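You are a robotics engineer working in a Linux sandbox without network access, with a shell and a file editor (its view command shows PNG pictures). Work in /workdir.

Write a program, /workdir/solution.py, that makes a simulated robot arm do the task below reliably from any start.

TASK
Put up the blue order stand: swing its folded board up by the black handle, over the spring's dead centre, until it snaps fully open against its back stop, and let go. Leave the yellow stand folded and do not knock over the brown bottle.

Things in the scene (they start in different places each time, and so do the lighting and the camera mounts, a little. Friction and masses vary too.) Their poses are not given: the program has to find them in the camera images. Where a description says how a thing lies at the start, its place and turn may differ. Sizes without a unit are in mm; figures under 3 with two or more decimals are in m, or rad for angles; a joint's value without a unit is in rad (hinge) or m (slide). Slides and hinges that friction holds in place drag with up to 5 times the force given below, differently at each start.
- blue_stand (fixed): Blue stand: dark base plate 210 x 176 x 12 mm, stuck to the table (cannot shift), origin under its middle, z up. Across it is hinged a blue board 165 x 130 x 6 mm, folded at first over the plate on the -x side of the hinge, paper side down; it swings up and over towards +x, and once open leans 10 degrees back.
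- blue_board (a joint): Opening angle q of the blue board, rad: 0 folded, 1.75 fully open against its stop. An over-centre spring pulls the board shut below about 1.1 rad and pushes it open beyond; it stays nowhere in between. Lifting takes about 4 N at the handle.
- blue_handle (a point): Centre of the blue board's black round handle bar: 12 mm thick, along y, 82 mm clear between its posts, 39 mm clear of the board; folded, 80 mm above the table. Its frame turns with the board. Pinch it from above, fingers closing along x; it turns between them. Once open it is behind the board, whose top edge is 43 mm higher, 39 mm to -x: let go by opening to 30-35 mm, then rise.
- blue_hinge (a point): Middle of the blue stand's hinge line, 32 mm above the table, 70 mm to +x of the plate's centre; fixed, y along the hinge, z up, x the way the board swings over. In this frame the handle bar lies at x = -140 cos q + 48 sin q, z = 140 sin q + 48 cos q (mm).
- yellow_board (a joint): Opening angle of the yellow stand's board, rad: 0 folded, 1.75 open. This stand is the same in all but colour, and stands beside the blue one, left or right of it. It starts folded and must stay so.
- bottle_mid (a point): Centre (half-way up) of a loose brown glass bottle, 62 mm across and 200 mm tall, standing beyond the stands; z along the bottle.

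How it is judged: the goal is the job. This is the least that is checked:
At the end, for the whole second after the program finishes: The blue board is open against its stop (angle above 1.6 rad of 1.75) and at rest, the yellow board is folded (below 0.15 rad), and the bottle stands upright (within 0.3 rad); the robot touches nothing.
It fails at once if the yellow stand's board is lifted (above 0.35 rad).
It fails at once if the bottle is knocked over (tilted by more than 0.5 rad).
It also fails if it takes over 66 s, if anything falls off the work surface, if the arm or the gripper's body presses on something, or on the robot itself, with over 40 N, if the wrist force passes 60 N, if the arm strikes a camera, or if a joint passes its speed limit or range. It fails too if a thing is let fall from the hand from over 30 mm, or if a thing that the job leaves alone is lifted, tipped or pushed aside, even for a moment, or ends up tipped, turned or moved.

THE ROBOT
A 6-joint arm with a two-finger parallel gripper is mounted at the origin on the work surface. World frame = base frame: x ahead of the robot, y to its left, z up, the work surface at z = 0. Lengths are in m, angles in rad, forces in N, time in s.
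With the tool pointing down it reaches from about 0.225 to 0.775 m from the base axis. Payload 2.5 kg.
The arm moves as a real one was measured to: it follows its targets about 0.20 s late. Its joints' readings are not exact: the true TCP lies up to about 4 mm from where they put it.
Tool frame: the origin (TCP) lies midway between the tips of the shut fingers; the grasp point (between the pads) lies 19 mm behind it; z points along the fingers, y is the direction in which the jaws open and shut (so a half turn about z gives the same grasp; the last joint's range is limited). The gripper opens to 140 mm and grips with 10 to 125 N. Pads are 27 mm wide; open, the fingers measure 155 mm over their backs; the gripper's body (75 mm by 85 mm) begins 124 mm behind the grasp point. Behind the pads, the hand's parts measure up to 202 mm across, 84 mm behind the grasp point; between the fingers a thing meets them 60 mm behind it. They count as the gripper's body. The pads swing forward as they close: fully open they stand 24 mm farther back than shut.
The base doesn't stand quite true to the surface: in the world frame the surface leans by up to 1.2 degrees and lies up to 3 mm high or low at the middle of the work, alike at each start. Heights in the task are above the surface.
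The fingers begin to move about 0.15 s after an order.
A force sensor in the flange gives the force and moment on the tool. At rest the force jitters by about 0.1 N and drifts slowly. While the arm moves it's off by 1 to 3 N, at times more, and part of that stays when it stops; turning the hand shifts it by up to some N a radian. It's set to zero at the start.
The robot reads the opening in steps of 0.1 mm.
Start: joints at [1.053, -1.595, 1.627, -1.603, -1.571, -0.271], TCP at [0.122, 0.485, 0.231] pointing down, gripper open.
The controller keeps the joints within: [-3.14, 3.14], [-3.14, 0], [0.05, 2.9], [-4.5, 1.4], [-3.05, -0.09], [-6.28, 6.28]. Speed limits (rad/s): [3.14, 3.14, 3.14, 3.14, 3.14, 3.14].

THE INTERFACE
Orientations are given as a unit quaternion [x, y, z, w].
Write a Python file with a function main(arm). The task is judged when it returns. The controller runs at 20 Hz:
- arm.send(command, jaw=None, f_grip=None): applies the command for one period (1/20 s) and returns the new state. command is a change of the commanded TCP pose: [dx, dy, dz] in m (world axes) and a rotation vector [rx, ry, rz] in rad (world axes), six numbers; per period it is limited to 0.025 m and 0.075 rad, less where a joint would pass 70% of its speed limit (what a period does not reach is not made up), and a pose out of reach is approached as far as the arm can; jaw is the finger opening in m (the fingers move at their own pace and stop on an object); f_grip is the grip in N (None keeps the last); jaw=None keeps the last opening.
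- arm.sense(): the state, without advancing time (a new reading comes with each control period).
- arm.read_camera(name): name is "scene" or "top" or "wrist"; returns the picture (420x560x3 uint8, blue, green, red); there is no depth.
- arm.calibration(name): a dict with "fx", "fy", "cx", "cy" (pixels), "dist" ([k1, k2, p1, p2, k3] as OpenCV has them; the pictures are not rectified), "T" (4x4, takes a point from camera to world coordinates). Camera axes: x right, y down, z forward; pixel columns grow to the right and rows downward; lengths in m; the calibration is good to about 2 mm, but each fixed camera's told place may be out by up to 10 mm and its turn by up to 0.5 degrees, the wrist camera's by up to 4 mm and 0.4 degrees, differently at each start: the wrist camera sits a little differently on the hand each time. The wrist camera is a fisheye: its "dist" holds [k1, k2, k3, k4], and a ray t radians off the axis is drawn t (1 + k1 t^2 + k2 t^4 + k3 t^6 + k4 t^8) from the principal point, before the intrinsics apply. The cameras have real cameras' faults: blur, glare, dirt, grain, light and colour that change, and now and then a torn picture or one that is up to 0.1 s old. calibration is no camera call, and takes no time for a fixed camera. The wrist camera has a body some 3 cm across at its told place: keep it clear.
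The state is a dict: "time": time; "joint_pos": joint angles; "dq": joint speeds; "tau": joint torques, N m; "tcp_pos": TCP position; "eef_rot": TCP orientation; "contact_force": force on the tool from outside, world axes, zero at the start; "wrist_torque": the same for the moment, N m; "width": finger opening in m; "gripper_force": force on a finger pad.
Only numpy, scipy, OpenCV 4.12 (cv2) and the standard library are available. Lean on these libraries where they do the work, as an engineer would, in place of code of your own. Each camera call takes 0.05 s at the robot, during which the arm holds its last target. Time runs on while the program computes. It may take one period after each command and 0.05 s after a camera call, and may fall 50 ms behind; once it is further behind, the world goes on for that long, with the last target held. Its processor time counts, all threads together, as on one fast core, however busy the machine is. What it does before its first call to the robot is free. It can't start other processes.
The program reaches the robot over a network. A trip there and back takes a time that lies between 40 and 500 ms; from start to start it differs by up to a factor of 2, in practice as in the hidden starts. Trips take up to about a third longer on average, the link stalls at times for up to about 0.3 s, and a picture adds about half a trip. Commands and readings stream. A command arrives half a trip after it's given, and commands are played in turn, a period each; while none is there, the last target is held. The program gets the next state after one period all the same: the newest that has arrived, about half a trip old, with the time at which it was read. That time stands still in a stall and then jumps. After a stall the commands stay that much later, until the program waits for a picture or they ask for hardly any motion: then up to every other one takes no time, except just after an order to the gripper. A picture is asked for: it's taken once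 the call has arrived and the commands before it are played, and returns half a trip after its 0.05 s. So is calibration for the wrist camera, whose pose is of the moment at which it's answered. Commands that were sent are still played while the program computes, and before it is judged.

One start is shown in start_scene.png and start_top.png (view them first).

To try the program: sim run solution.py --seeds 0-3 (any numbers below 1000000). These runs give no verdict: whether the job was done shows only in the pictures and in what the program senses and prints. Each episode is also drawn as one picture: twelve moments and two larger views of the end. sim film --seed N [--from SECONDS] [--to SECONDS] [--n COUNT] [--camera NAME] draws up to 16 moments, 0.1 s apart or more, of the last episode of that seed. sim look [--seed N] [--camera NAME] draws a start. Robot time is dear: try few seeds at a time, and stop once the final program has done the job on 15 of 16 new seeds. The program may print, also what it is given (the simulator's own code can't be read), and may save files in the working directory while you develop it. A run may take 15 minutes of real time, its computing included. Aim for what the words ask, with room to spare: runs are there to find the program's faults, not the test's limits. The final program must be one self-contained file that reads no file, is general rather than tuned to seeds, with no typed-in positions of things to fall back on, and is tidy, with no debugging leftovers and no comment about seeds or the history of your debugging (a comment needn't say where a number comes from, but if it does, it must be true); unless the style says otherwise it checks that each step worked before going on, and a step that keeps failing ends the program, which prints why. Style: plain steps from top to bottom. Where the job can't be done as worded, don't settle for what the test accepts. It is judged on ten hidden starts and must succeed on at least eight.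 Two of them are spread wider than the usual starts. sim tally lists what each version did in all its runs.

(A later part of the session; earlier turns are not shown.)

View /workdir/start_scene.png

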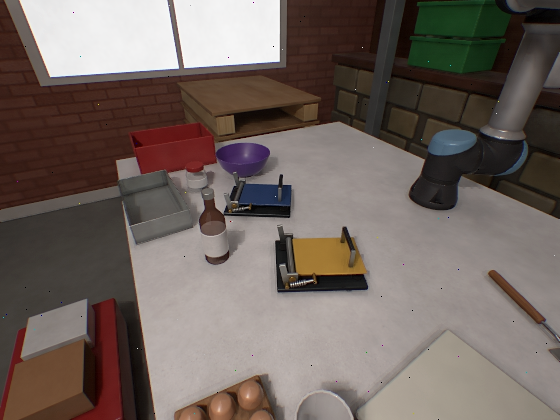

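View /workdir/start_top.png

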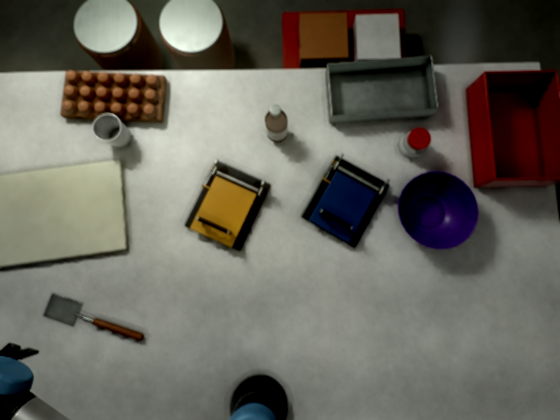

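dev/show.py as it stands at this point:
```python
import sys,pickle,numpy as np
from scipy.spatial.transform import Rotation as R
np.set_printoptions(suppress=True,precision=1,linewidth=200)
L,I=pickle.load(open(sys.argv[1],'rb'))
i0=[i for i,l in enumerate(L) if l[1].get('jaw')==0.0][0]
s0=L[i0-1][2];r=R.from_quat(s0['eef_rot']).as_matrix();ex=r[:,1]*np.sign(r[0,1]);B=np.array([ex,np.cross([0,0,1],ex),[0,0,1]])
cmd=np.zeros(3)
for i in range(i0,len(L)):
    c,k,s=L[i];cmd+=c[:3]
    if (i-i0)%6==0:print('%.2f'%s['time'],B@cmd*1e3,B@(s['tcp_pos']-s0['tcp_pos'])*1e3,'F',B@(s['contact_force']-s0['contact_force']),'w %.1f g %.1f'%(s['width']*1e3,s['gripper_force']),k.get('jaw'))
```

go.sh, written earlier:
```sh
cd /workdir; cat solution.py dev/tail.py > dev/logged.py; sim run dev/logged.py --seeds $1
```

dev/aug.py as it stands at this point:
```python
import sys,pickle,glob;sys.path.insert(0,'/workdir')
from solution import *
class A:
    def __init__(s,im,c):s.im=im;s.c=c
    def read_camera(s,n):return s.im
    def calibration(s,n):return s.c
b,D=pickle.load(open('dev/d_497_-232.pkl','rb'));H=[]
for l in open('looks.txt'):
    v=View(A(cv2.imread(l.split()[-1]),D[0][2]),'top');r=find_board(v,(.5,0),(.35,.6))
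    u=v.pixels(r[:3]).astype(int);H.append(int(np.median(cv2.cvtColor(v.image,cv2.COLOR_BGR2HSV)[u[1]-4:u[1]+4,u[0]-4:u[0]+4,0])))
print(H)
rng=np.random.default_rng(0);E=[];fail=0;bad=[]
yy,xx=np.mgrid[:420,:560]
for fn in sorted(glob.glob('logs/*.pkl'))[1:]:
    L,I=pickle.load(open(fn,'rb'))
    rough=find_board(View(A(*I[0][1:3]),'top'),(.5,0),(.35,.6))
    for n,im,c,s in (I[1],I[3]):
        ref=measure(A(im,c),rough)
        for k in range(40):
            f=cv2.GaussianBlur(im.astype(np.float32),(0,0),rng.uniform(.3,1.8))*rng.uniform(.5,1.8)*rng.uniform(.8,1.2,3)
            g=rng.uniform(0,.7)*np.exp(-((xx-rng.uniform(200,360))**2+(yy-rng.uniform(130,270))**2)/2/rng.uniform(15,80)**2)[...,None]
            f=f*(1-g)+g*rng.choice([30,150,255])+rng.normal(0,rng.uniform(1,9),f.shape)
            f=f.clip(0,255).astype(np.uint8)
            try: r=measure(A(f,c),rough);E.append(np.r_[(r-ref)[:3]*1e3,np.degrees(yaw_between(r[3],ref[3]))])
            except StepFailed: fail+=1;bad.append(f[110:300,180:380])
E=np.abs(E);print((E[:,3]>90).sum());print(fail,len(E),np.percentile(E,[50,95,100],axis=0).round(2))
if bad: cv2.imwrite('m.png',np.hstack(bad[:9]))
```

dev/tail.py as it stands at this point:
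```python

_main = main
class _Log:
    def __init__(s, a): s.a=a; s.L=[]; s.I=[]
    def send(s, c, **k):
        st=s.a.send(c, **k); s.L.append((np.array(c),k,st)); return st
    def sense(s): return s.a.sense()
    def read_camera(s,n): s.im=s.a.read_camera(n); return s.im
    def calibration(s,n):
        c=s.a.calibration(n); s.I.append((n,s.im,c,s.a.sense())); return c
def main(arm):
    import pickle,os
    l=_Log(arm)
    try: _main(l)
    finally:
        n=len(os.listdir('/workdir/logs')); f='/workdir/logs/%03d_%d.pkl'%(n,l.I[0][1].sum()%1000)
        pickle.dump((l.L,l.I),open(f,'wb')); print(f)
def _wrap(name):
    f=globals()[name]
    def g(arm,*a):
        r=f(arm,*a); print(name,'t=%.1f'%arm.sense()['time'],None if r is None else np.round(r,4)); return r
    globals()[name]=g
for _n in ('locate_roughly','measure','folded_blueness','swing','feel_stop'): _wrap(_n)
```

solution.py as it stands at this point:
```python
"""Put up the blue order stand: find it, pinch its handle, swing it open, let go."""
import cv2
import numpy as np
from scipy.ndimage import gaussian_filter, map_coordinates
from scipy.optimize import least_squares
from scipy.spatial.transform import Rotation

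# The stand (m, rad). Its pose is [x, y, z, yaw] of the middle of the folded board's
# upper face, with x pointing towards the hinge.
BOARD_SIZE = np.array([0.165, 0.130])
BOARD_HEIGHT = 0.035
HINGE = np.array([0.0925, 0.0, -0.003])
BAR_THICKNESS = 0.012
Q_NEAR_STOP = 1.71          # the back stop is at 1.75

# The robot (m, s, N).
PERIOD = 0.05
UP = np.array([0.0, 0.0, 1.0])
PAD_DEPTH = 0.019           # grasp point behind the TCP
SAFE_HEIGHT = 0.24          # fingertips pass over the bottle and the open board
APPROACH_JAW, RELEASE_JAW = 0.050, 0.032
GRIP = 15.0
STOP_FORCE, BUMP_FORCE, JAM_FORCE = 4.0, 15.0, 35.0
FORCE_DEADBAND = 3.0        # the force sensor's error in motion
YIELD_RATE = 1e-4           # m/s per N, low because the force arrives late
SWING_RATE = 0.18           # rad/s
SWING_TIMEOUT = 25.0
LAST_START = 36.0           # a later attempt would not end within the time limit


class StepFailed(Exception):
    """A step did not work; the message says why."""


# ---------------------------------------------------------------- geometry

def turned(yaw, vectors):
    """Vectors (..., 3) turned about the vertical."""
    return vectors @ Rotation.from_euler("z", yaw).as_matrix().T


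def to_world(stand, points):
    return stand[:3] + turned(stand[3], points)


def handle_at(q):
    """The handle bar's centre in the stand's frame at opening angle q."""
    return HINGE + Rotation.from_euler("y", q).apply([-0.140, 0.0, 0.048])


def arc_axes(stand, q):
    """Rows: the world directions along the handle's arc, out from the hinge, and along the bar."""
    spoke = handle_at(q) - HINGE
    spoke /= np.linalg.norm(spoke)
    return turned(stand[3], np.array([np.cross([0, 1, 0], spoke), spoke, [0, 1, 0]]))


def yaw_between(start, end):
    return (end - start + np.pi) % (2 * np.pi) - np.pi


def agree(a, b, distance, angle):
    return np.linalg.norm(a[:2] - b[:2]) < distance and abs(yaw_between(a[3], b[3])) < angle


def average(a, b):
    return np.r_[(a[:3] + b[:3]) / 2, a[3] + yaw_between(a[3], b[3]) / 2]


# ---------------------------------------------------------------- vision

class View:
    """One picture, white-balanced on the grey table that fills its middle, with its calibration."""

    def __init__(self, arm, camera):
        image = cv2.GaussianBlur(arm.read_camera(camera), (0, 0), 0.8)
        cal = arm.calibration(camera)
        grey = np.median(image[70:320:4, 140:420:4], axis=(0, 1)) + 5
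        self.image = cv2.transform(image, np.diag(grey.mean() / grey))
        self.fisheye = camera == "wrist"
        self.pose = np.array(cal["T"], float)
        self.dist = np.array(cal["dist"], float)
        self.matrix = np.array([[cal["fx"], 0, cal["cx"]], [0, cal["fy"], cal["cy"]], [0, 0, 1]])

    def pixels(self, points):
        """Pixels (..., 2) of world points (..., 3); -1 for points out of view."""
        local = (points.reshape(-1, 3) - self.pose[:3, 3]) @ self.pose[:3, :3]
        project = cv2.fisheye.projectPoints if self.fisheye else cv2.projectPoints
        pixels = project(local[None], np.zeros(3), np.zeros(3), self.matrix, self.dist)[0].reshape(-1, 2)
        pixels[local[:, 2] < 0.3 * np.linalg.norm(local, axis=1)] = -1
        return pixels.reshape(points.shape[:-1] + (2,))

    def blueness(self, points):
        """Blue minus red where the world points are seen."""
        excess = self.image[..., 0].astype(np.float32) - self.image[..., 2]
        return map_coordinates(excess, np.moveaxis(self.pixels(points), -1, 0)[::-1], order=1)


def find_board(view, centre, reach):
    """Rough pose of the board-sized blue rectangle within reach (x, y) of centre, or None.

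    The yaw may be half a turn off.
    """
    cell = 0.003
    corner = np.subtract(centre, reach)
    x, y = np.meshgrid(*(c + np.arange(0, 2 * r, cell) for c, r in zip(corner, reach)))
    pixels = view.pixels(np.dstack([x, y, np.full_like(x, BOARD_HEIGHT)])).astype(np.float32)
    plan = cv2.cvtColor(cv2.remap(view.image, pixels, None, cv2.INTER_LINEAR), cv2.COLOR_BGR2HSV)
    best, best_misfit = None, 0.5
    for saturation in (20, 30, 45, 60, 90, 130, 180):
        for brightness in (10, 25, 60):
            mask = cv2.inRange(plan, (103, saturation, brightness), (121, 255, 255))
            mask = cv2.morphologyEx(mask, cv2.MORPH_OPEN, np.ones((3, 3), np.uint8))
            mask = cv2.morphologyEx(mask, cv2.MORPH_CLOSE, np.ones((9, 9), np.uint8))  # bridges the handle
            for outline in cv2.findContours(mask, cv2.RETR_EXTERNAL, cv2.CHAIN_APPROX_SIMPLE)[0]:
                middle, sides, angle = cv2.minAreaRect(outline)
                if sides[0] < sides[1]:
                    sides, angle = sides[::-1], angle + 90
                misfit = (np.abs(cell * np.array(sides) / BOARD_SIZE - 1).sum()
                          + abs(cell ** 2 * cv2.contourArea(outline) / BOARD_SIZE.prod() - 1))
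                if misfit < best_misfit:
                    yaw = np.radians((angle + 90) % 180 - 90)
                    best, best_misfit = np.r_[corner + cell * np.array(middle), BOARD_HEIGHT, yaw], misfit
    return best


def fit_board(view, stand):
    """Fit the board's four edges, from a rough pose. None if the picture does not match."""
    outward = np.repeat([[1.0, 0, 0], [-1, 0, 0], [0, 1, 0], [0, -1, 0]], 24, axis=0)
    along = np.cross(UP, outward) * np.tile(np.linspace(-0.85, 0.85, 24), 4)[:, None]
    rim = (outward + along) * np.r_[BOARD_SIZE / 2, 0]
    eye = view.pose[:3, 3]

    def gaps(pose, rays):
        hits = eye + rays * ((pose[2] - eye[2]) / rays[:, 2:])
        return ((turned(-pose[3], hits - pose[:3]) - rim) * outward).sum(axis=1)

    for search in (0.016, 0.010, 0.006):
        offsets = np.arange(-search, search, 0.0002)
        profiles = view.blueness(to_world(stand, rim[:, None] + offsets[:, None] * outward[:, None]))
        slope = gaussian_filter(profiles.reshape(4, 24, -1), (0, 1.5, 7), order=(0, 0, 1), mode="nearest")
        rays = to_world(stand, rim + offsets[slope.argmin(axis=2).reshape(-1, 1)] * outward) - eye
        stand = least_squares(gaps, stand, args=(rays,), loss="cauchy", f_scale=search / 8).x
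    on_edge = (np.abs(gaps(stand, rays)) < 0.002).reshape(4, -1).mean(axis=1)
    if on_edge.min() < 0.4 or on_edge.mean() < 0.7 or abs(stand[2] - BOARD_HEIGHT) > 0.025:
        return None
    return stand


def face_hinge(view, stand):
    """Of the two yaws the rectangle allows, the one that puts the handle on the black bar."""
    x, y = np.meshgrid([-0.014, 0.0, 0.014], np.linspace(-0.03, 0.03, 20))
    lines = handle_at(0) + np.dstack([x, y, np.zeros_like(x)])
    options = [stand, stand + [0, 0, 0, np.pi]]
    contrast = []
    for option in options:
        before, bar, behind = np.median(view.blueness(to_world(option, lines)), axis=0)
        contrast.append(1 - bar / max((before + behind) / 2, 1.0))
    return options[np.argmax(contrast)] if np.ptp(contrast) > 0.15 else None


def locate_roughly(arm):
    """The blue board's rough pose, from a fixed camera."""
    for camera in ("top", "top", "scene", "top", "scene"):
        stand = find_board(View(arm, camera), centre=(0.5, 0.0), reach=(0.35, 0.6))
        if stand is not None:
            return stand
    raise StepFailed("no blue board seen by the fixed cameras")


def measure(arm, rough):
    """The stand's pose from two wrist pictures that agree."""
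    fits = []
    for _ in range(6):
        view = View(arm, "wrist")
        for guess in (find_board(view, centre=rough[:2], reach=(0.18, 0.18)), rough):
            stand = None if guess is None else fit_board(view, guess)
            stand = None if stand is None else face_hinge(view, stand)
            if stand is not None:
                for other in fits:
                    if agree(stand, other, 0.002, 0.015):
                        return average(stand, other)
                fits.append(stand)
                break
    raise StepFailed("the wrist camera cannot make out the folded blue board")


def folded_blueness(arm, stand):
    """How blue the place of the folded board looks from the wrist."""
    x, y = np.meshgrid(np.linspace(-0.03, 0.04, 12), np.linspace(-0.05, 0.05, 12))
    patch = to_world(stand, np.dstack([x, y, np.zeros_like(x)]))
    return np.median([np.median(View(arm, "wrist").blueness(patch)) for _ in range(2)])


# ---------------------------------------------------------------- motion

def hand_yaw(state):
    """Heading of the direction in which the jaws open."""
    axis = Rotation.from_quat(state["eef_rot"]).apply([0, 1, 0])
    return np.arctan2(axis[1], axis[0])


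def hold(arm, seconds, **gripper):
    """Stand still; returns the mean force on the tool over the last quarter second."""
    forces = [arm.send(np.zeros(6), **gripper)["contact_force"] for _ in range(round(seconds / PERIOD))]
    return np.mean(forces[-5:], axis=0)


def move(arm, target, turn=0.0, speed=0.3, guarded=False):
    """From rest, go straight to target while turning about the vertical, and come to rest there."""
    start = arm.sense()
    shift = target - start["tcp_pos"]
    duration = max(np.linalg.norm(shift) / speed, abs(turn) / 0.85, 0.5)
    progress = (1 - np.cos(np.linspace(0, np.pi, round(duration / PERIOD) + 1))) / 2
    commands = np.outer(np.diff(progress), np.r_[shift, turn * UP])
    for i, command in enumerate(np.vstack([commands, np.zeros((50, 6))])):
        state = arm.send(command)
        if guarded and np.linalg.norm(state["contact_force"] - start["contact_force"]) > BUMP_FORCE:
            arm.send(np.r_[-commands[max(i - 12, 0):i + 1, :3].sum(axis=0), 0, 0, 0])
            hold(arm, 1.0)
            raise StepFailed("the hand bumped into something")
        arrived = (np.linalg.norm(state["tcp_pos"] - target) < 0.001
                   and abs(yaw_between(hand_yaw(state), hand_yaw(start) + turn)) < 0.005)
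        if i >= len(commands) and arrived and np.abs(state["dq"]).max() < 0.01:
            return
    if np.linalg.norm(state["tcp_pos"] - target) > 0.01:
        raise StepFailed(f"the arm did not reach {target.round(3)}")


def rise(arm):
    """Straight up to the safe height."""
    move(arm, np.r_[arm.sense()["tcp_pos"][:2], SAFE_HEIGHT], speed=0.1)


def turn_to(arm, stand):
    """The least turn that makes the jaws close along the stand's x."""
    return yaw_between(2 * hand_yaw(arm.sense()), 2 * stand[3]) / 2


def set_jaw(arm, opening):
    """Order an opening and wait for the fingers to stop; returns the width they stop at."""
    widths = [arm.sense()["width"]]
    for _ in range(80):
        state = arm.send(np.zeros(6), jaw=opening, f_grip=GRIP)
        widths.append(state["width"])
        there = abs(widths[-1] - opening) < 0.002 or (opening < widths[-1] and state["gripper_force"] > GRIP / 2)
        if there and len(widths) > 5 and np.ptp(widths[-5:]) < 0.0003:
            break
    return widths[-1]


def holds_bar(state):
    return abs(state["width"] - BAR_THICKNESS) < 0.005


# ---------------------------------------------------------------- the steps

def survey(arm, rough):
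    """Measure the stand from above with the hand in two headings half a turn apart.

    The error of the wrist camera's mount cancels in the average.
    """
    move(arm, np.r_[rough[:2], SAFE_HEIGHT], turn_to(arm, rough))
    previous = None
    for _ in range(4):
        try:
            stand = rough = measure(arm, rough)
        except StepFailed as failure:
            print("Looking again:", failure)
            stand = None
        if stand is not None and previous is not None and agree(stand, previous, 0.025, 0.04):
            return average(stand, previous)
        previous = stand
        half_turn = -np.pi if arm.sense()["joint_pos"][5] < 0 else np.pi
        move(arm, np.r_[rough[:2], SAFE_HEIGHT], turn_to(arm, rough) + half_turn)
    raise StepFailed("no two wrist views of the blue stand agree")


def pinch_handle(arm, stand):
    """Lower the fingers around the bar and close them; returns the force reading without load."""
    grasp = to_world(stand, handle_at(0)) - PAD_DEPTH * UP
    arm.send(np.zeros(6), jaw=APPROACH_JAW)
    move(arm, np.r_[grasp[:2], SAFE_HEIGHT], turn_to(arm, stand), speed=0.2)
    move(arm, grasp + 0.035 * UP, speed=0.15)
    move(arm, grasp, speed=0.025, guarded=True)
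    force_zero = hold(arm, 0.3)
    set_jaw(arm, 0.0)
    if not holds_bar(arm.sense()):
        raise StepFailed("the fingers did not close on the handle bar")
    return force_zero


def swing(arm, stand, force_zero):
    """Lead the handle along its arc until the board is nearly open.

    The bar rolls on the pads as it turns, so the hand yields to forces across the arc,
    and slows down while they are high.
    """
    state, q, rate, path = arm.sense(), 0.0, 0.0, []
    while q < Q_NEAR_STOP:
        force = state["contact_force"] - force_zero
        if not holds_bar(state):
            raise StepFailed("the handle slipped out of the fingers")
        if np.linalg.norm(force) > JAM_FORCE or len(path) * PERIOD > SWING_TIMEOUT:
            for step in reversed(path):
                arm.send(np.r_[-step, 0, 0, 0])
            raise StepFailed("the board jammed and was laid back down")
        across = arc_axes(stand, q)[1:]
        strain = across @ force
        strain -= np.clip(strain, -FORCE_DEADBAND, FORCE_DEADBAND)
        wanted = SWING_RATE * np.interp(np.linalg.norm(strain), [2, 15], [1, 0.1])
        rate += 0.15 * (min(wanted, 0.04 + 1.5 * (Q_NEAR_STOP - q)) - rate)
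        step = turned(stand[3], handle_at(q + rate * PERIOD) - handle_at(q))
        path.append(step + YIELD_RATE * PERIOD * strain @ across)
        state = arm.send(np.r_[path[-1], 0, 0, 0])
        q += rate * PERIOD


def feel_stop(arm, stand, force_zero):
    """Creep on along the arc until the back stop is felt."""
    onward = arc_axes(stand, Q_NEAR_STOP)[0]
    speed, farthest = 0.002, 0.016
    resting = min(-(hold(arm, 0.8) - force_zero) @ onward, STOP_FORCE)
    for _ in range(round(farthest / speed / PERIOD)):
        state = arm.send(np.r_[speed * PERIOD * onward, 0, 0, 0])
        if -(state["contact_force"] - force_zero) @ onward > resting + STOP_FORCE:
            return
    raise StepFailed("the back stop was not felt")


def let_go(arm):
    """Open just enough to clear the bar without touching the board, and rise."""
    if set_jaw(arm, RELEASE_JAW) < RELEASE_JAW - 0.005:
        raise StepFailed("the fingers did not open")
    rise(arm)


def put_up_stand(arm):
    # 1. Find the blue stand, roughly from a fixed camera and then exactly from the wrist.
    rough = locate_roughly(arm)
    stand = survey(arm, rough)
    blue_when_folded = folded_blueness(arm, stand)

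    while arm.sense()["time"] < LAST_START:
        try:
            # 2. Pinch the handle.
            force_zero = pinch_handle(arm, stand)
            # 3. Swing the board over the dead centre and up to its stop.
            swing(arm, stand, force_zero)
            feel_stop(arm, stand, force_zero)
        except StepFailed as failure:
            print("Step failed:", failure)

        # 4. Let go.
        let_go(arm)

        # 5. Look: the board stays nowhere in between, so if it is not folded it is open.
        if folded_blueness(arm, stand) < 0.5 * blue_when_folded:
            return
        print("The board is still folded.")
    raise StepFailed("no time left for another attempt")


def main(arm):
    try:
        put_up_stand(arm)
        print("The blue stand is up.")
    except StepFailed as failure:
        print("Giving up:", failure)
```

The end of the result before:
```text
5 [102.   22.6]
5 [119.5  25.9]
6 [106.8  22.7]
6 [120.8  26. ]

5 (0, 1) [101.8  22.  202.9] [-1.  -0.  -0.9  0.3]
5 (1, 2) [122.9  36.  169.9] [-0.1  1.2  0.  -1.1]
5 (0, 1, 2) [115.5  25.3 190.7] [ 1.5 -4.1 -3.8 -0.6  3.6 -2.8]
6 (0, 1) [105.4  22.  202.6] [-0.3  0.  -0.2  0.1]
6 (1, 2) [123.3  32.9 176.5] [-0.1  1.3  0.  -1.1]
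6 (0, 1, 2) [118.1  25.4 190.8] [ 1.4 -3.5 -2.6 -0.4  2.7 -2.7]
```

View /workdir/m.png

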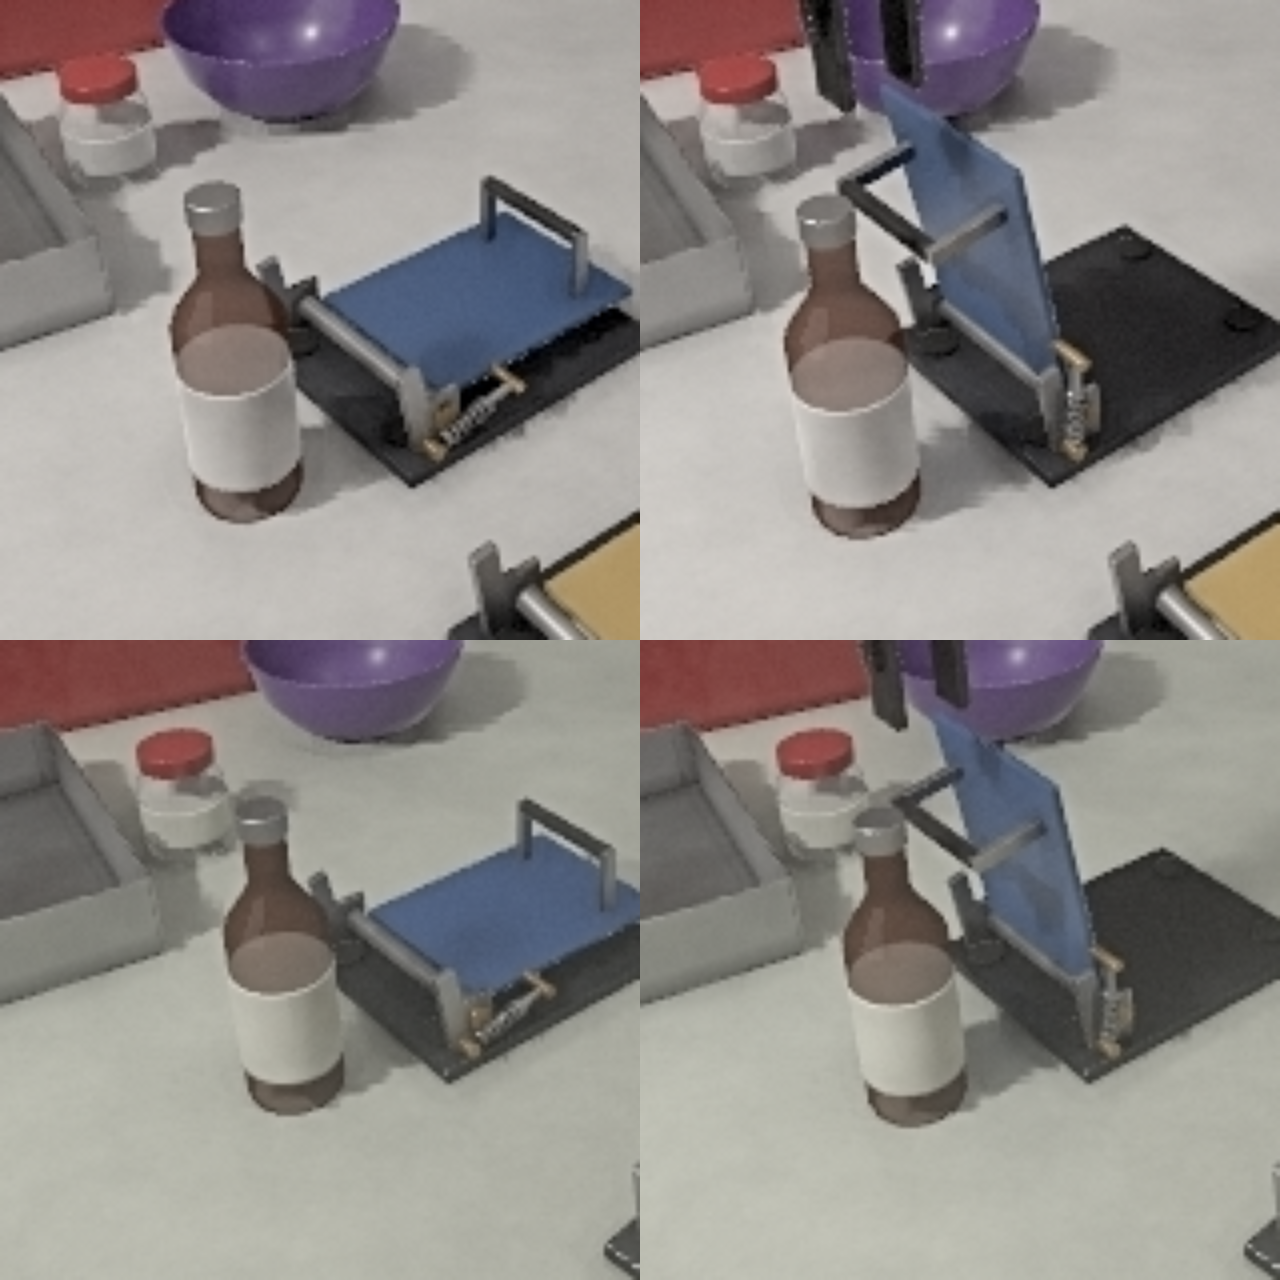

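```bash
cd /workdir; for s in $(seq 56 199); do sim look --seed $s --camera top; done >> looks.txt; cat > dev/botstat.py <<'E'
import sys,pickle,glob;sys.path.insert(0,'/workdir')
from solution import *
b,D=pickle.load(open('dev/d_497_-232.pkl','rb'))
class A:
    def __init__(s,im,c):s.im=im;s.c=c
    def read_camera(s,n):return s.im
    def calibration(s,n):return s.c
R=[];ims={}
for k,l in enumerate(open('looks.txt')):
    im=cv2.imread(l.split()[-1]);v=View(A(im,D[0][2]),'top');r=find_board(v,(.5,0),(.35,.6))
    if r is None: print('none',k+20);cv2.imwrite(f'none{k+20}.png',im);continue
    h=cv2.cvtColor(v.image,cv2.COLOR_BGR2HSV);m=cv2.inRange(h,(0,40,10),(15,200,255))|cv2.inRange(h,(175,40,10),(180,200,255))
    m=cv2.blur(m.astype(np.float32),(15,15))
    x,y=np.meshgrid(np.arange(.6,.85,.003),np.arange(-.22,.16,.003));P=np.dstack([x,y,x*0+.115]);u=v.pixels(P)
    sc=map_coordinates(m,[u[...,1],u[...,0]],order=1);p=P.reshape(-1,3)[sc.argmax()]
    d=turned(-r[3],p-r[:3])-HINGE;R.append((k+20,d[0]*1e3,d[1]*1e3,sc.max(),np.linalg.norm(to_world(r,handle_at(1.75))[:2])*1e3));ims[k+20]=im[70:280,130:450]
R=np.array(R);np.set_printoptions(suppress=True)
n=R[(R[:,1]<175)&(abs(R[:,2])<70)];n=n[np.argsort(n[:,1])];print(len(R));print(n.round());print(R[np.argsort(-R[:,4])[:5]].round())
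o=[ims[int(s)] for s in n[:12,0]];cv2.imwrite('m.png',np.vstack([np.hstack(o[:4]),np.hstack(o[4:8]),np.hstack(o[8:12])]))
E
python3 dev/botstat.py
```

View /workdir/m.png

```text
180
[[158. -28. -21.   0. 724.]
 [ 72.  -6.  63.   0. 705.]
 [ 29.  -6.  41.  14. 670.]
 [ 23.   4.  32.  86. 710.]
 [156.   5.  68.   0. 693.]
 [127.  79. -60. 250. 646.]
 [ 32.  92.  25.  51. 727.]
 [125.  94. -22. 240. 709.]
 [ 33.  95.  25. 253. 729.]
 [146.  99.  19. 232. 623.]
 [ 69.  99. -44.  98. 706.]
 [145. 100. -28.  25. 678.]
 [120. 107. -39. 237. 669.]
 [ 50. 109.  22. 245. 632.]
 [184. 115.   2. 169. 714.]
 [ 66. 119. -15. 252. 722.]
 [ 44. 122. -31.  35. 677.]
 [169. 124. -13. 122. 644.]
 [110. 125. -46. 232. 637.]
 [197. 127. -66. 242. 643.]
 [ 85. 128. -32. 108. 661.]
 [ 34. 130. -39. 254. 716.]
 [108. 133. -12. 234. 662.]
 [151. 134.  18. 135. 653.]
 [181. 138. -37. 251. 629.]
 [179. 139.   2. 223. 614.]
 [ 67. 141.   2. 166. 643.]
 [136. 143. -34. 246. 689.]
 [100. 154. -63. 231. 622.]
 [ 61. 158.  20.  21. 674.]
 [114. 160. -27. 252. 650.]
 [117. 162. -14. 238. 635.]
 [160. 165.  54. 174. 685.]
 [121. 166. -44. 250. 621.]
 [188. 174.  26. 242. 638.]]
[[ 140.   57. -168.  255.  799.]
 [ 168. -116. -193.  252.  797.]
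 [ 172.   48.  180.   71.  796.]
 [ 193. -231.  419.   24.  791.]
 [ 199.   64.  324.  251.  789.]]
```

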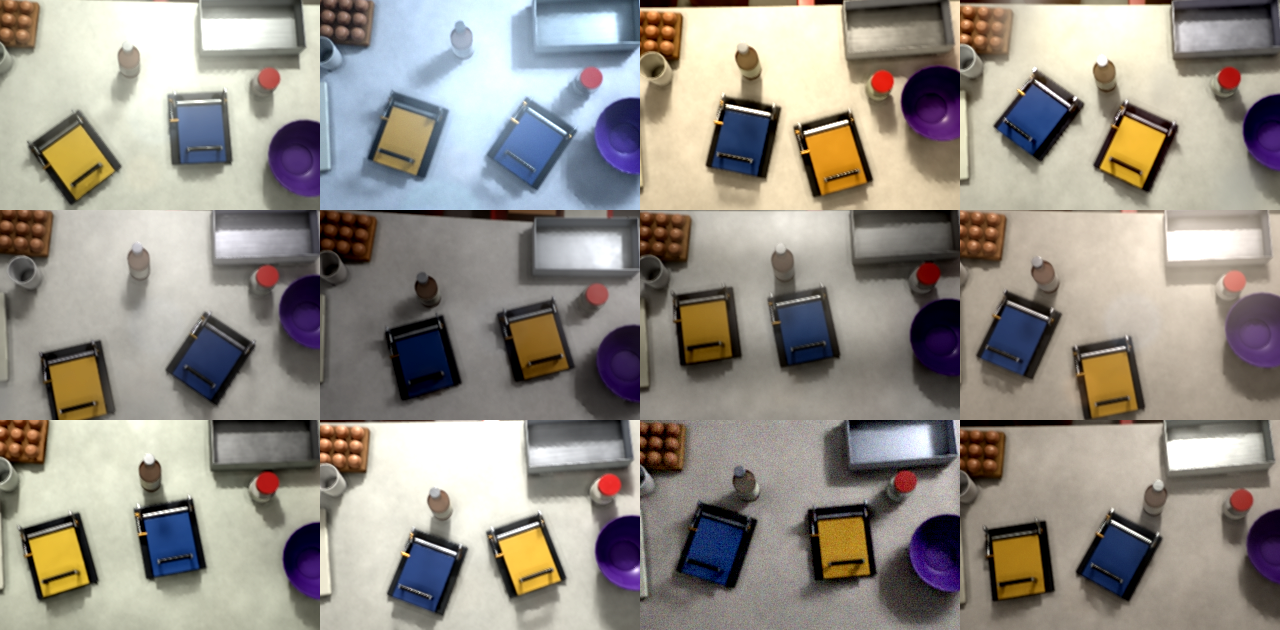

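```bash
cd /workdir; python3 - <<'E'
s=open('solution.py').read()
s=s.replace('''Q_NEAR_STOP = 1.71          # the back stop is at 1.75
''','''Q_NEAR_STOP = 1.71          # the back stop is at 1.75
Q_SHORT = 1.48              # well past the dead centre; the fingers stay short of the open handle's place
''')
s=s.replace('''    def blueness(self, points):
        """Blue minus red where the world points are seen."""
        excess = self.image[..., 0].astype(np.float32) - self.image[..., 2]
        return map_coordinates(excess, np.moveaxis(self.pixels(points), -1, 0)[::-1], order=1)
''','''    def blue_and_red(self, points):
        """The blue and the red level where the world points are seen."""
        where = np.moveaxis(self.pixels(points), -1, 0)[::-1]
        return [map_coordinates(self.image[..., channel], where, float, order=1) for channel in (0, 2)]

    def blueness(self, points):
        return np.subtract(*self.blue_and_red(points))
''')
s=s.replace('''    """The stand's pose from two wrist pictures that agree."""''','''    """The stand's pose from two wrist pictures that agree, and the later picture."""''')
s=s.replace("return average(stand, other)","return average(stand, other), view")
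a=s.index("def folded_blueness");b=s.index("# ---------------------------------------------------------------- motion")
s=s[:a]+'''def folded_blueness(views, stand):
    """How blue the place of the folded board looks."""
    x, y = np.meshgrid(np.linspace(-0.03, 0.04, 12), np.linspace(-0.05, 0.05, 12))
    patch = to_world(stand, np.dstack([x, y, np.zeros_like(x)]))
    return np.median([view.blueness(patch) for view in views])


def bottle_behind(view, stand):
    """Whether a brown, upright thing may stand where the fingers go when the board is open."""
    x, y, z = np.meshgrid(np.linspace(0.08, 0.145, 14), np.linspace(-0.05, 0.05, 21), np.linspace(0.07, 0.135, 14))
    blue, red = view.blue_and_red(to_world(stand, HINGE + np.stack([x, y, z], axis=-1)))
    brown = (red - blue) / (red + blue + 20) > 0.06
    return brown.mean(axis=2).max() > 0.75


'''+s[b:]
a=s.index("def survey");b=s.index("def pinch_handle")
s=s[:a]+'''def survey(arm, rough):
    """The stand's pose and two views of it, taken with the hand half a turn apart.

    The error of the wrist camera's mount cancels in the average.
    """
    move(arm, np.r_[rough[:2], SAFE_HEIGHT], turn_to(arm, rough))
    previous = previous_view = None
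    for _ in range(4):
        try:
            stand, view = measure(arm, rough)
            if previous is not None and agree(stand, previous, 0.025, 0.04):
                return average(stand, previous), [previous_view, view]
            rough, previous, previous_view = stand, stand, view
        except StepFailed as failure:
            print("Looking again:", failure)
            previous = None
        half_turn = -np.pi if arm.sense()["joint_pos"][5] < 0 else np.pi
        move(arm, np.r_[rough[:2], SAFE_HEIGHT], turn_to(arm, rough) + half_turn)
    raise StepFailed("no two wrist views of the blue stand agree")


'''+s[b:]
s=s.replace('''def swing(arm, stand, force_zero):
    """Lead the handle along its arc until the board is nearly open.''','''def swing(arm, stand, force_zero, q_end):
    """Lead the handle along its arc up to the opening angle q_end.''')
s=s.replace("while q < Q_NEAR_STOP:","while q < q_end:").replace("1.5 * (Q_NEAR_STOP - q)","1.5 * (q_end - q)")
a=s.index("def put_up_stand");b=s.index("def main")
s=s[:a]+'''def put_up_stand(arm):
    # 1. Find the blue stand, roughly from a fixed camera and then exactly from the wrist.
    stand, views = survey(arm, locate_roughly(arm))
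    blue_when_folded = folded_blueness(views, stand)

    # 2. See whether there is room for a finger between the open handle and the bottle.
    cramped = any(bottle_behind(view, stand) for view in views)
    if cramped:
        print("The bottle is close behind the stand: the spring will do the last of the swing.")

    while arm.sense()["time"] < LAST_START:
        try:
            # 3. Pinch the handle.
            force_zero = pinch_handle(arm, stand)
            # 4. Swing the board over the dead centre and, if there is room, up to its stop.
            swing(arm, stand, force_zero, Q_SHORT if cramped else Q_NEAR_STOP)
            if not cramped:
                feel_stop(arm, stand, force_zero)
        except StepFailed as failure:
            print("Step failed:", failure)

        # 5. Let go.
        let_go(arm)

        # 6. Look: the board stays nowhere in between, so if it is not folded it is open.
        if folded_blueness([View(arm, "wrist") for _ in range(3)], stand) < 0.5 * blue_when_folded:
            return
        print("The board is still folded.")
    raise StepFailed("no time left for another attempt")


'''+s[b:]
s=s.replace('''        q += rate * PERIOD
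''','''        q += rate * PERIOD
    hold(arm, 0.5)
''').replace("hold(arm, 0.8) - force_zero","hold(arm, 0.4) - force_zero")
s=s.replace("np.ptp(contrast) > 0.15","max(contrast) > 0.15 and np.ptp(contrast) > 0.1")
open('solution.py','w').write(s)
E
sed -i "s/None if r is None else np.round(r,4)/None if r is None else np.round(r[0] if name=='measure' else r,4)/; s/'folded_blueness',//" dev/tail.py
cat > dev/aug3.py <<'E'
import sys,pickle,glob;sys.path.insert(0,'/workdir')
from solution import *
class A:
    def __init__(s,im,c):s.im=im;s.c=c
    def read_camera(s,n):return s.im
    def calibration(s,n):return s.c
rng=np.random.default_rng(0);yy,xx=np.mgrid[:420,:560]
def aug(im):
    f=cv2.GaussianBlur(im.astype(np.float32),(0,0),rng.uniform(.3,1.8))*rng.uniform(.4,2.5)*rng.uniform(.8,1.2,3)
    g=rng.uniform(0,.7)*np.exp(-((xx-rng.uniform(130,430))**2+(yy-rng.uniform(130,270))**2)/2/rng.uniform(15,80)**2)[...,None]
    return (f*(1-g)+g*rng.choice([30,150,255])+rng.normal(0,rng.uniform(1,9),f.shape)).clip(0,255).astype(np.uint8)
for fn in sorted(glob.glob('logs/*.pkl'))[1:]:
    L,I=pickle.load(open(fn,'rb'))
    rough=find_board(View(A(*I[0][1:3]),'top'),(.5,0),(.35,.6))
    M=[measure(A(*I[i][1:3]),rough) for i in (2,4)];st=average(M[0][0],M[1][0])
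    r=np.array([[bottle_behind(View(A(aug(I[i][1]),I[i][2]),'wrist'),st) for i in (2,4)] for k in range(40)])
    fb=[folded_blueness([View(A(aug(I[-1][1]),I[-1][2]),'wrist')],st)/folded_blueness([m[1] for m in M],st) for k in range(10)]
    print(fn,[bool(bottle_behind(m[1],st)) for m in M],r.mean(0),r.any(1).mean(),round(max(fb),2))
E
python3 dev/aug3.py
```

```text
logs/001_540.pkl [False, False] [0.025 0.125] 0.15 0.36
logs/002_901.pkl [False, True] [0.  0.8] 0.8 0.21
logs/003_75.pkl [False, False] [0.    0.075] 0.075 0.15
logs/004_689.pkl [True, True] [0.875 0.5  ] 0.925 0.52
logs/005_849.pkl [True, True] [0.95 0.9 ] 1.0 0.3
logs/006_519.pkl [True, True] [1.   0.95] 1.0 0.31
logs/007_211.pkl [True, False] [0.65 0.  ] 0.65 0.32
logs/008_95.pkl [False, False] [0. 0.] 0.0 0.43
```

```bash
cd /workdir; cat > dev/vis.py <<'E'
import sys,pickle,glob;sys.path.insert(0,'/workdir')
from solution import *
class A:
    def __init__(s,im,c):s.im=im;s.c=c
    def read_camera(s,n):return s.im
    def calibration(s,n):return s.c
rows=[]
for k in sys.argv[1:]:
    L,I=pickle.load(open(glob.glob('logs/%03d*'%int(k))[0],'rb'))
    rough=find_board(View(A(*I[0][1:3]),'top'),(.5,0),(.35,.6))
    M=[measure(A(*I[i][1:3]),rough) for i in (2,4)];st=average(M[0][0],M[1][0]);r=[]
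    for _,v in M:
        im=cv2.convertScaleAbs(v.image,alpha=170/np.median(v.image[70:320,140:420]))
        for z in (.07,.135):
            c=v.pixels(to_world(st,HINGE+np.array([[.08,-.05,z],[.145,-.05,z],[.145,.05,z],[.08,.05,z]])));cv2.polylines(im,[c.round().astype(np.int32)],True,(0,255,0))
        r.append(cv2.resize(im[110:310,80:480],None,fx=2,fy=2))
    rows.append(np.hstack(r))
cv2.imwrite('m.png',np.vstack(rows))
E
python3 dev/vis.py 2 4 7 5
```

View /workdir/m.png

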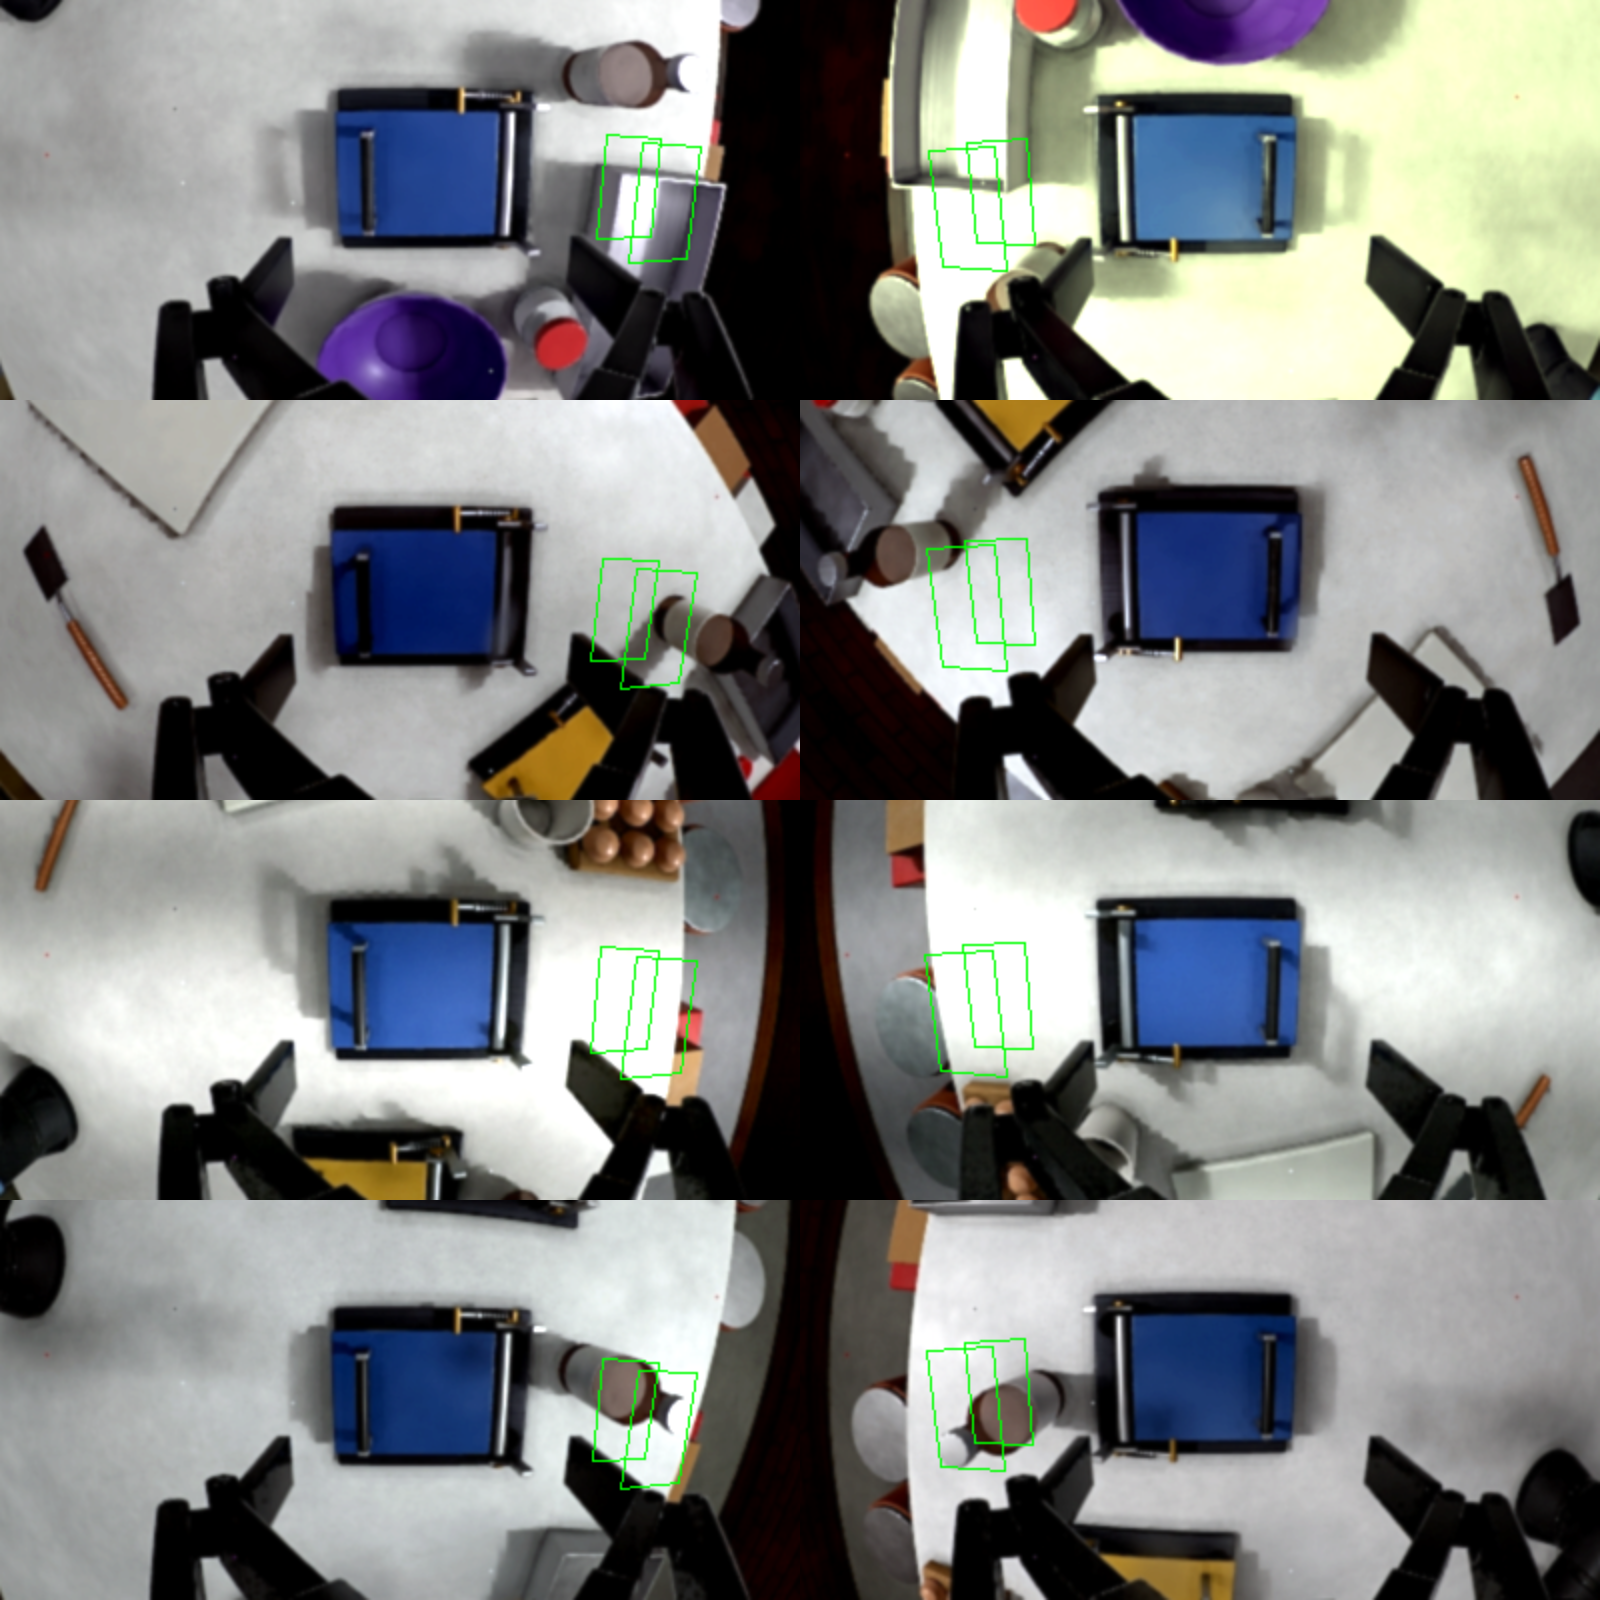

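```bash
cd /workdir; python3 - <<'E'
s=open('solution.py').read()
a=s.index("def bottle_behind");b=s.index("# ---------------------------------------------------------------- motion")
s=s[:a]+'''def bottle_behind(views, stand):
    """Whether the bottle's brown shoulder shows where the fingers go when the board is open."""
    cell = 0.004
    x, y = np.meshgrid(np.arange(0.02, 0.2, cell), np.arange(-0.11, 0.11, cell))
    plane = to_world(stand, np.dstack([HINGE[0] + x, y, np.full_like(x, SHOULDER_HEIGHT - BOARD_HEIGHT)]))
    brown = []
    for view in views:
        blue, red = view.blue_and_red(plane)
        tint = (red - blue) / (red + blue + 20)
        brown.append(np.clip(tint - np.median(tint), 0, 0.12))
    blob = gaussian_filter(np.mean(brown, axis=0), 0.014 / cell)
    return blob[(x > 0.08) & (x < 0.14) & (np.abs(y) < 0.045)].max() > 0.05


'''+s[b:]
s=s.replace("any(bottle_behind(view, stand) for view in views)","bottle_behind(views, stand)")
s=s.replace('''
# The robot (m, s, N).''','''SHOULDER_HEIGHT = 0.115     # of the bottle, above its label

# The robot (m, s, N).''')
open('solution.py','w').write(s)
t=open('dev/aug3.py').read()
t=t.replace("from solution import *","exec(open('/workdir/solution.py').read().replace('.max() > 0.05','.max()'))")
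t=t[:t.index("    r=np.array([[")]+'''    r=np.array([bottle_behind([View(A(aug(I[i][1]),I[i][2]),'wrist') for i in (2,4)],st) for k in range(60)])
    V=[m[1] for m in M]
    print(fn,round(bottle_behind(V,st),3),np.percentile(r,[0,5,50,95,100]).round(3))
    if fn[5:8]=='005':
        print('bottle moved back',[(d,round(bottle_behind(V,np.r_[to_world(st,np.array([-d/1e3,.022,0])),st[3]]),3).item()) for d in range(0,90,10)])
        print('bottle moved side',[(d+22,round(bottle_behind(V,np.r_[to_world(st,np.array([0,-d/1e3,0])),st[3]]),3).item()) for d in range(0,70,10)])
'''
open('dev/aug3.py','w').write(t)
E
python3 dev/aug3.py
```

```text
logs/001_540.pkl 0.006 [0.003 0.004 0.008 0.017 0.019]
logs/002_901.pkl 0.007 [0.004 0.005 0.012 0.041 0.047]
logs/003_75.pkl 0.005 [0.    0.003 0.009 0.039 0.047]
logs/004_689.pkl 0.045 [0.022 0.026 0.043 0.055 0.06 ]
logs/005_849.pkl 0.111 [0.052 0.071 0.101 0.112 0.113]
bottle moved back [(0, 0.111), (10, 0.111), (20, 0.111), (30, 0.111), (40, 0.109), (50, 0.103), (60, 0.087), (70, 0.063), (80, 0.038)]
bottle moved side [(22, 0.111), (32, 0.11), (42, 0.11), (52, 0.104), (62, 0.086), (72, 0.057), (82, 0.028)]
logs/006_519.pkl 0.113 [0.053 0.066 0.108 0.113 0.114]
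logs/007_211.pkl 0.017 [0.002 0.008 0.015 0.021 0.026]
logs/008_95.pkl 0.005 [0.    0.    0.004 0.012 0.017]
```

```bash
cd /workdir; sed -i 's/(x < 0.14) & (np.abs(y) < 0.045)/(x < 0.135) \& (np.abs(y) < 0.04)/' solution.py; for s in 32 125 127 140; do bash dev/go.sh $s; done; python3 dev/show.py logs/009* | tail -16
cat > dev/ba.py <<'E'
import sys,subprocess,cv2,numpy as np
rows=[]
for s in sys.argv[1:]:
    f=subprocess.run(f'sim film --seed {s} --from 0 --to 66 --n 2 --camera scene',shell=True,capture_output=True,text=True).stdout.split()[-1]
    i=cv2.imread(f);a,b=i[130:400,120:450],i[130:400,720:1050]
    r=np.hstack([a,b,cv2.convertScaleAbs(cv2.absdiff(a,b),alpha=4)]);cv2.putText(r,s,(5,25),0,.8,(0,255,0),2);rows.append(r)
if len(rows)%2: rows.append(rows[0]*0)
cv2.imwrite('m.png',np.vstack([np.hstack(rows[k:k+2]) for k in range(0,len(rows),2)]))
E
python3 dev/ba.py 32 125 127 140
```

View /workdir/m.png

```text
seed 32: ran (31.17 s, 0.05 s of it while the program computed)
  peaks (forces smoothed over 0.04 s; joint_speed as a share of its limit): {'wrist_N': 13.49, 'joint_speed': 0.45}
  printed:
    locate_roughly t=0.2 [ 0.5642 -0.0567  0.035   0.1974]
    measure t=4.0 [ 0.5648 -0.0714  0.0301  0.1918]
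    measure t=9.2 [ 0.5671 -0.0726  0.0319  0.1903]
    The bottle is close behind the stand: the spring will do the last of the swing.
    swing t=26.2 None
    The blue stand is up.
    /workdir/logs/009_849.pkl
seed 32 drawn, picture: /workdir/pics/film_14_32.png
1 run
seed 125: ran (30.39 s, 0.05 s of it while the program computed)
  peaks (forces smoothed over 0.04 s; joint_speed as a share of its limit): {'wrist_N': 15.66, 'joint_speed': 0.42}
  printed:
    locate_roughly t=0.2 [ 0.5345  0.2194  0.035  -0.3805]
    measure t=3.5 [ 0.5396  0.2217  0.0356 -0.3719]
    measure t=8.9 [ 0.537   0.2216  0.0368 -0.3753]
    The bottle is close behind the stand: the spring will do the last of the swing.
    swing t=25.4 None
    The blue stand is up.
    /workdir/logs/010_931.pkl
seed 125 drawn, picture: /workdir/pics/film_15_125.png
1 run
seed 127: ran (32.58 s, 0.05 s of it while the program computed)
  peaks (forces smoothed over 0.04 s; joint_speed as a share of its limit): {'wrist_N': 16.48, 'joint_speed': 0.5}
  printed:
    locate_roughly t=0.3 [0.492  0.0903 0.035  0.343 ]
    measure t=4.0 [0.4825 0.0845 0.029  0.3464]
    measure t=9.4 [0.4872 0.0858 0.0299 0.35  ]
    The bottle is close behind the stand: the spring will do the last of the swing.
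    swing t=27.2 None
    The blue stand is up.
    /workdir/logs/011_68.pkl
seed 127 drawn, picture: /workdir/pics/film_16_127.png
1 run
seed 140: ran (39.14 s)
  peaks (forces smoothed over 0.04 s; joint_speed as a share of its limit): {'wrist_N': 15.7, 'joint_speed': 0.42}
  printed:
    locate_roughly t=0.3 [ 0.5865  0.226   0.035  -0.0476]
    measure t=4.2 [ 0.5916  0.2251  0.0366 -0.0613]
    measure t=9.9 [ 0.5931  0.221   0.038  -0.0594]
    swing t=28.4 None
    feel_stop t=33.2 None
    The blue stand is up.
    /workdir/logs/012_49.pkl
seed 140 drawn, picture: /workdir/pics/film_17_140.png
1 run
23.66 [123.4  -0.  103. ] [114.   -0.2 101.9] F [-3.  -1.2  2.4] w 11.1 g 16.2 None
23.96 [131.3  -0.  103.5] [121.9  -0.1 102.9] F [-2.  -1.5  1.2] w 11.1 g 16.1 None
24.26 [139.3  -0.  103.6] [129.8  -0.1 103.4] F [-1.8 -0.9 -0.5] w 11.1 g 16.1 None
24.56 [147.3  -0.  103.3] [137.9  -0.  103.7] F [-1.4 -1.2  1.6] w 11.1 g 16.2 None
24.86 [155.3  -0.  102.5] [145.8   0.1 103.3] F [-1.  -0.1  0.8] w 11.1 g 16.2 None
25.16 [163.1  -0.  101.3] [153.8   0.2 102.5] F [-0.3  1.1 -0.6] w 11.1 g 16.2 None
25.46 [169.5  -0.  100. ] [161.7   0.2 101.5] F [-0.2  1.4  0.3] w 11.1 g 16.3 None
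25.76 [172.6  -0.   99.3] [168.4   0.3 100.1] F [-0.7  1.6 -0.2] w 11.1 g 16.3 None
26.06 [172.6  -0.   99.3] [172.1   0.3  99.3] F [-0.8  1.3 -0.4] w 11.1 g 16.4 None
26.36 [172.6  -0.   99.3] [172.5   0.3  99.2] F [-0.2  1.3  0.3] w 11.1 g 16.4 0.032
26.66 [172.6  -0.   99.3] [172.6   0.1  99.3] F [ 1.8 -0.  -0.2] w 32.1 g 0.6 0.032
26.96 [172.6  -0.  105.6] [172.7   0.1  99.3] F [1.5 0.3 0.2] w 32.1 g 0.6 None
27.26 [172.6  -0.  145.2] [172.6   0.1 104.5] F [ 1.1 -1.1 -2.5] w 32.1 g 0.7 None
27.54 [172.6  -0.  180.5] [172.9  -0.  135.8] F [ 2.3 -0.1 -1.8] w 31.9 g 0.7 None
27.86 [172.6  -0.  183.3] [172.8  -0.1 172.3] F [-0.2 -0.9 -0.1] w 31.9 g 0.0 None
28.16 [172.6  -0.  183.3] [172.6  -0.  182. ] F [ 0.3 -0.4 -0.3] w 31.9 g 0.0 None
```

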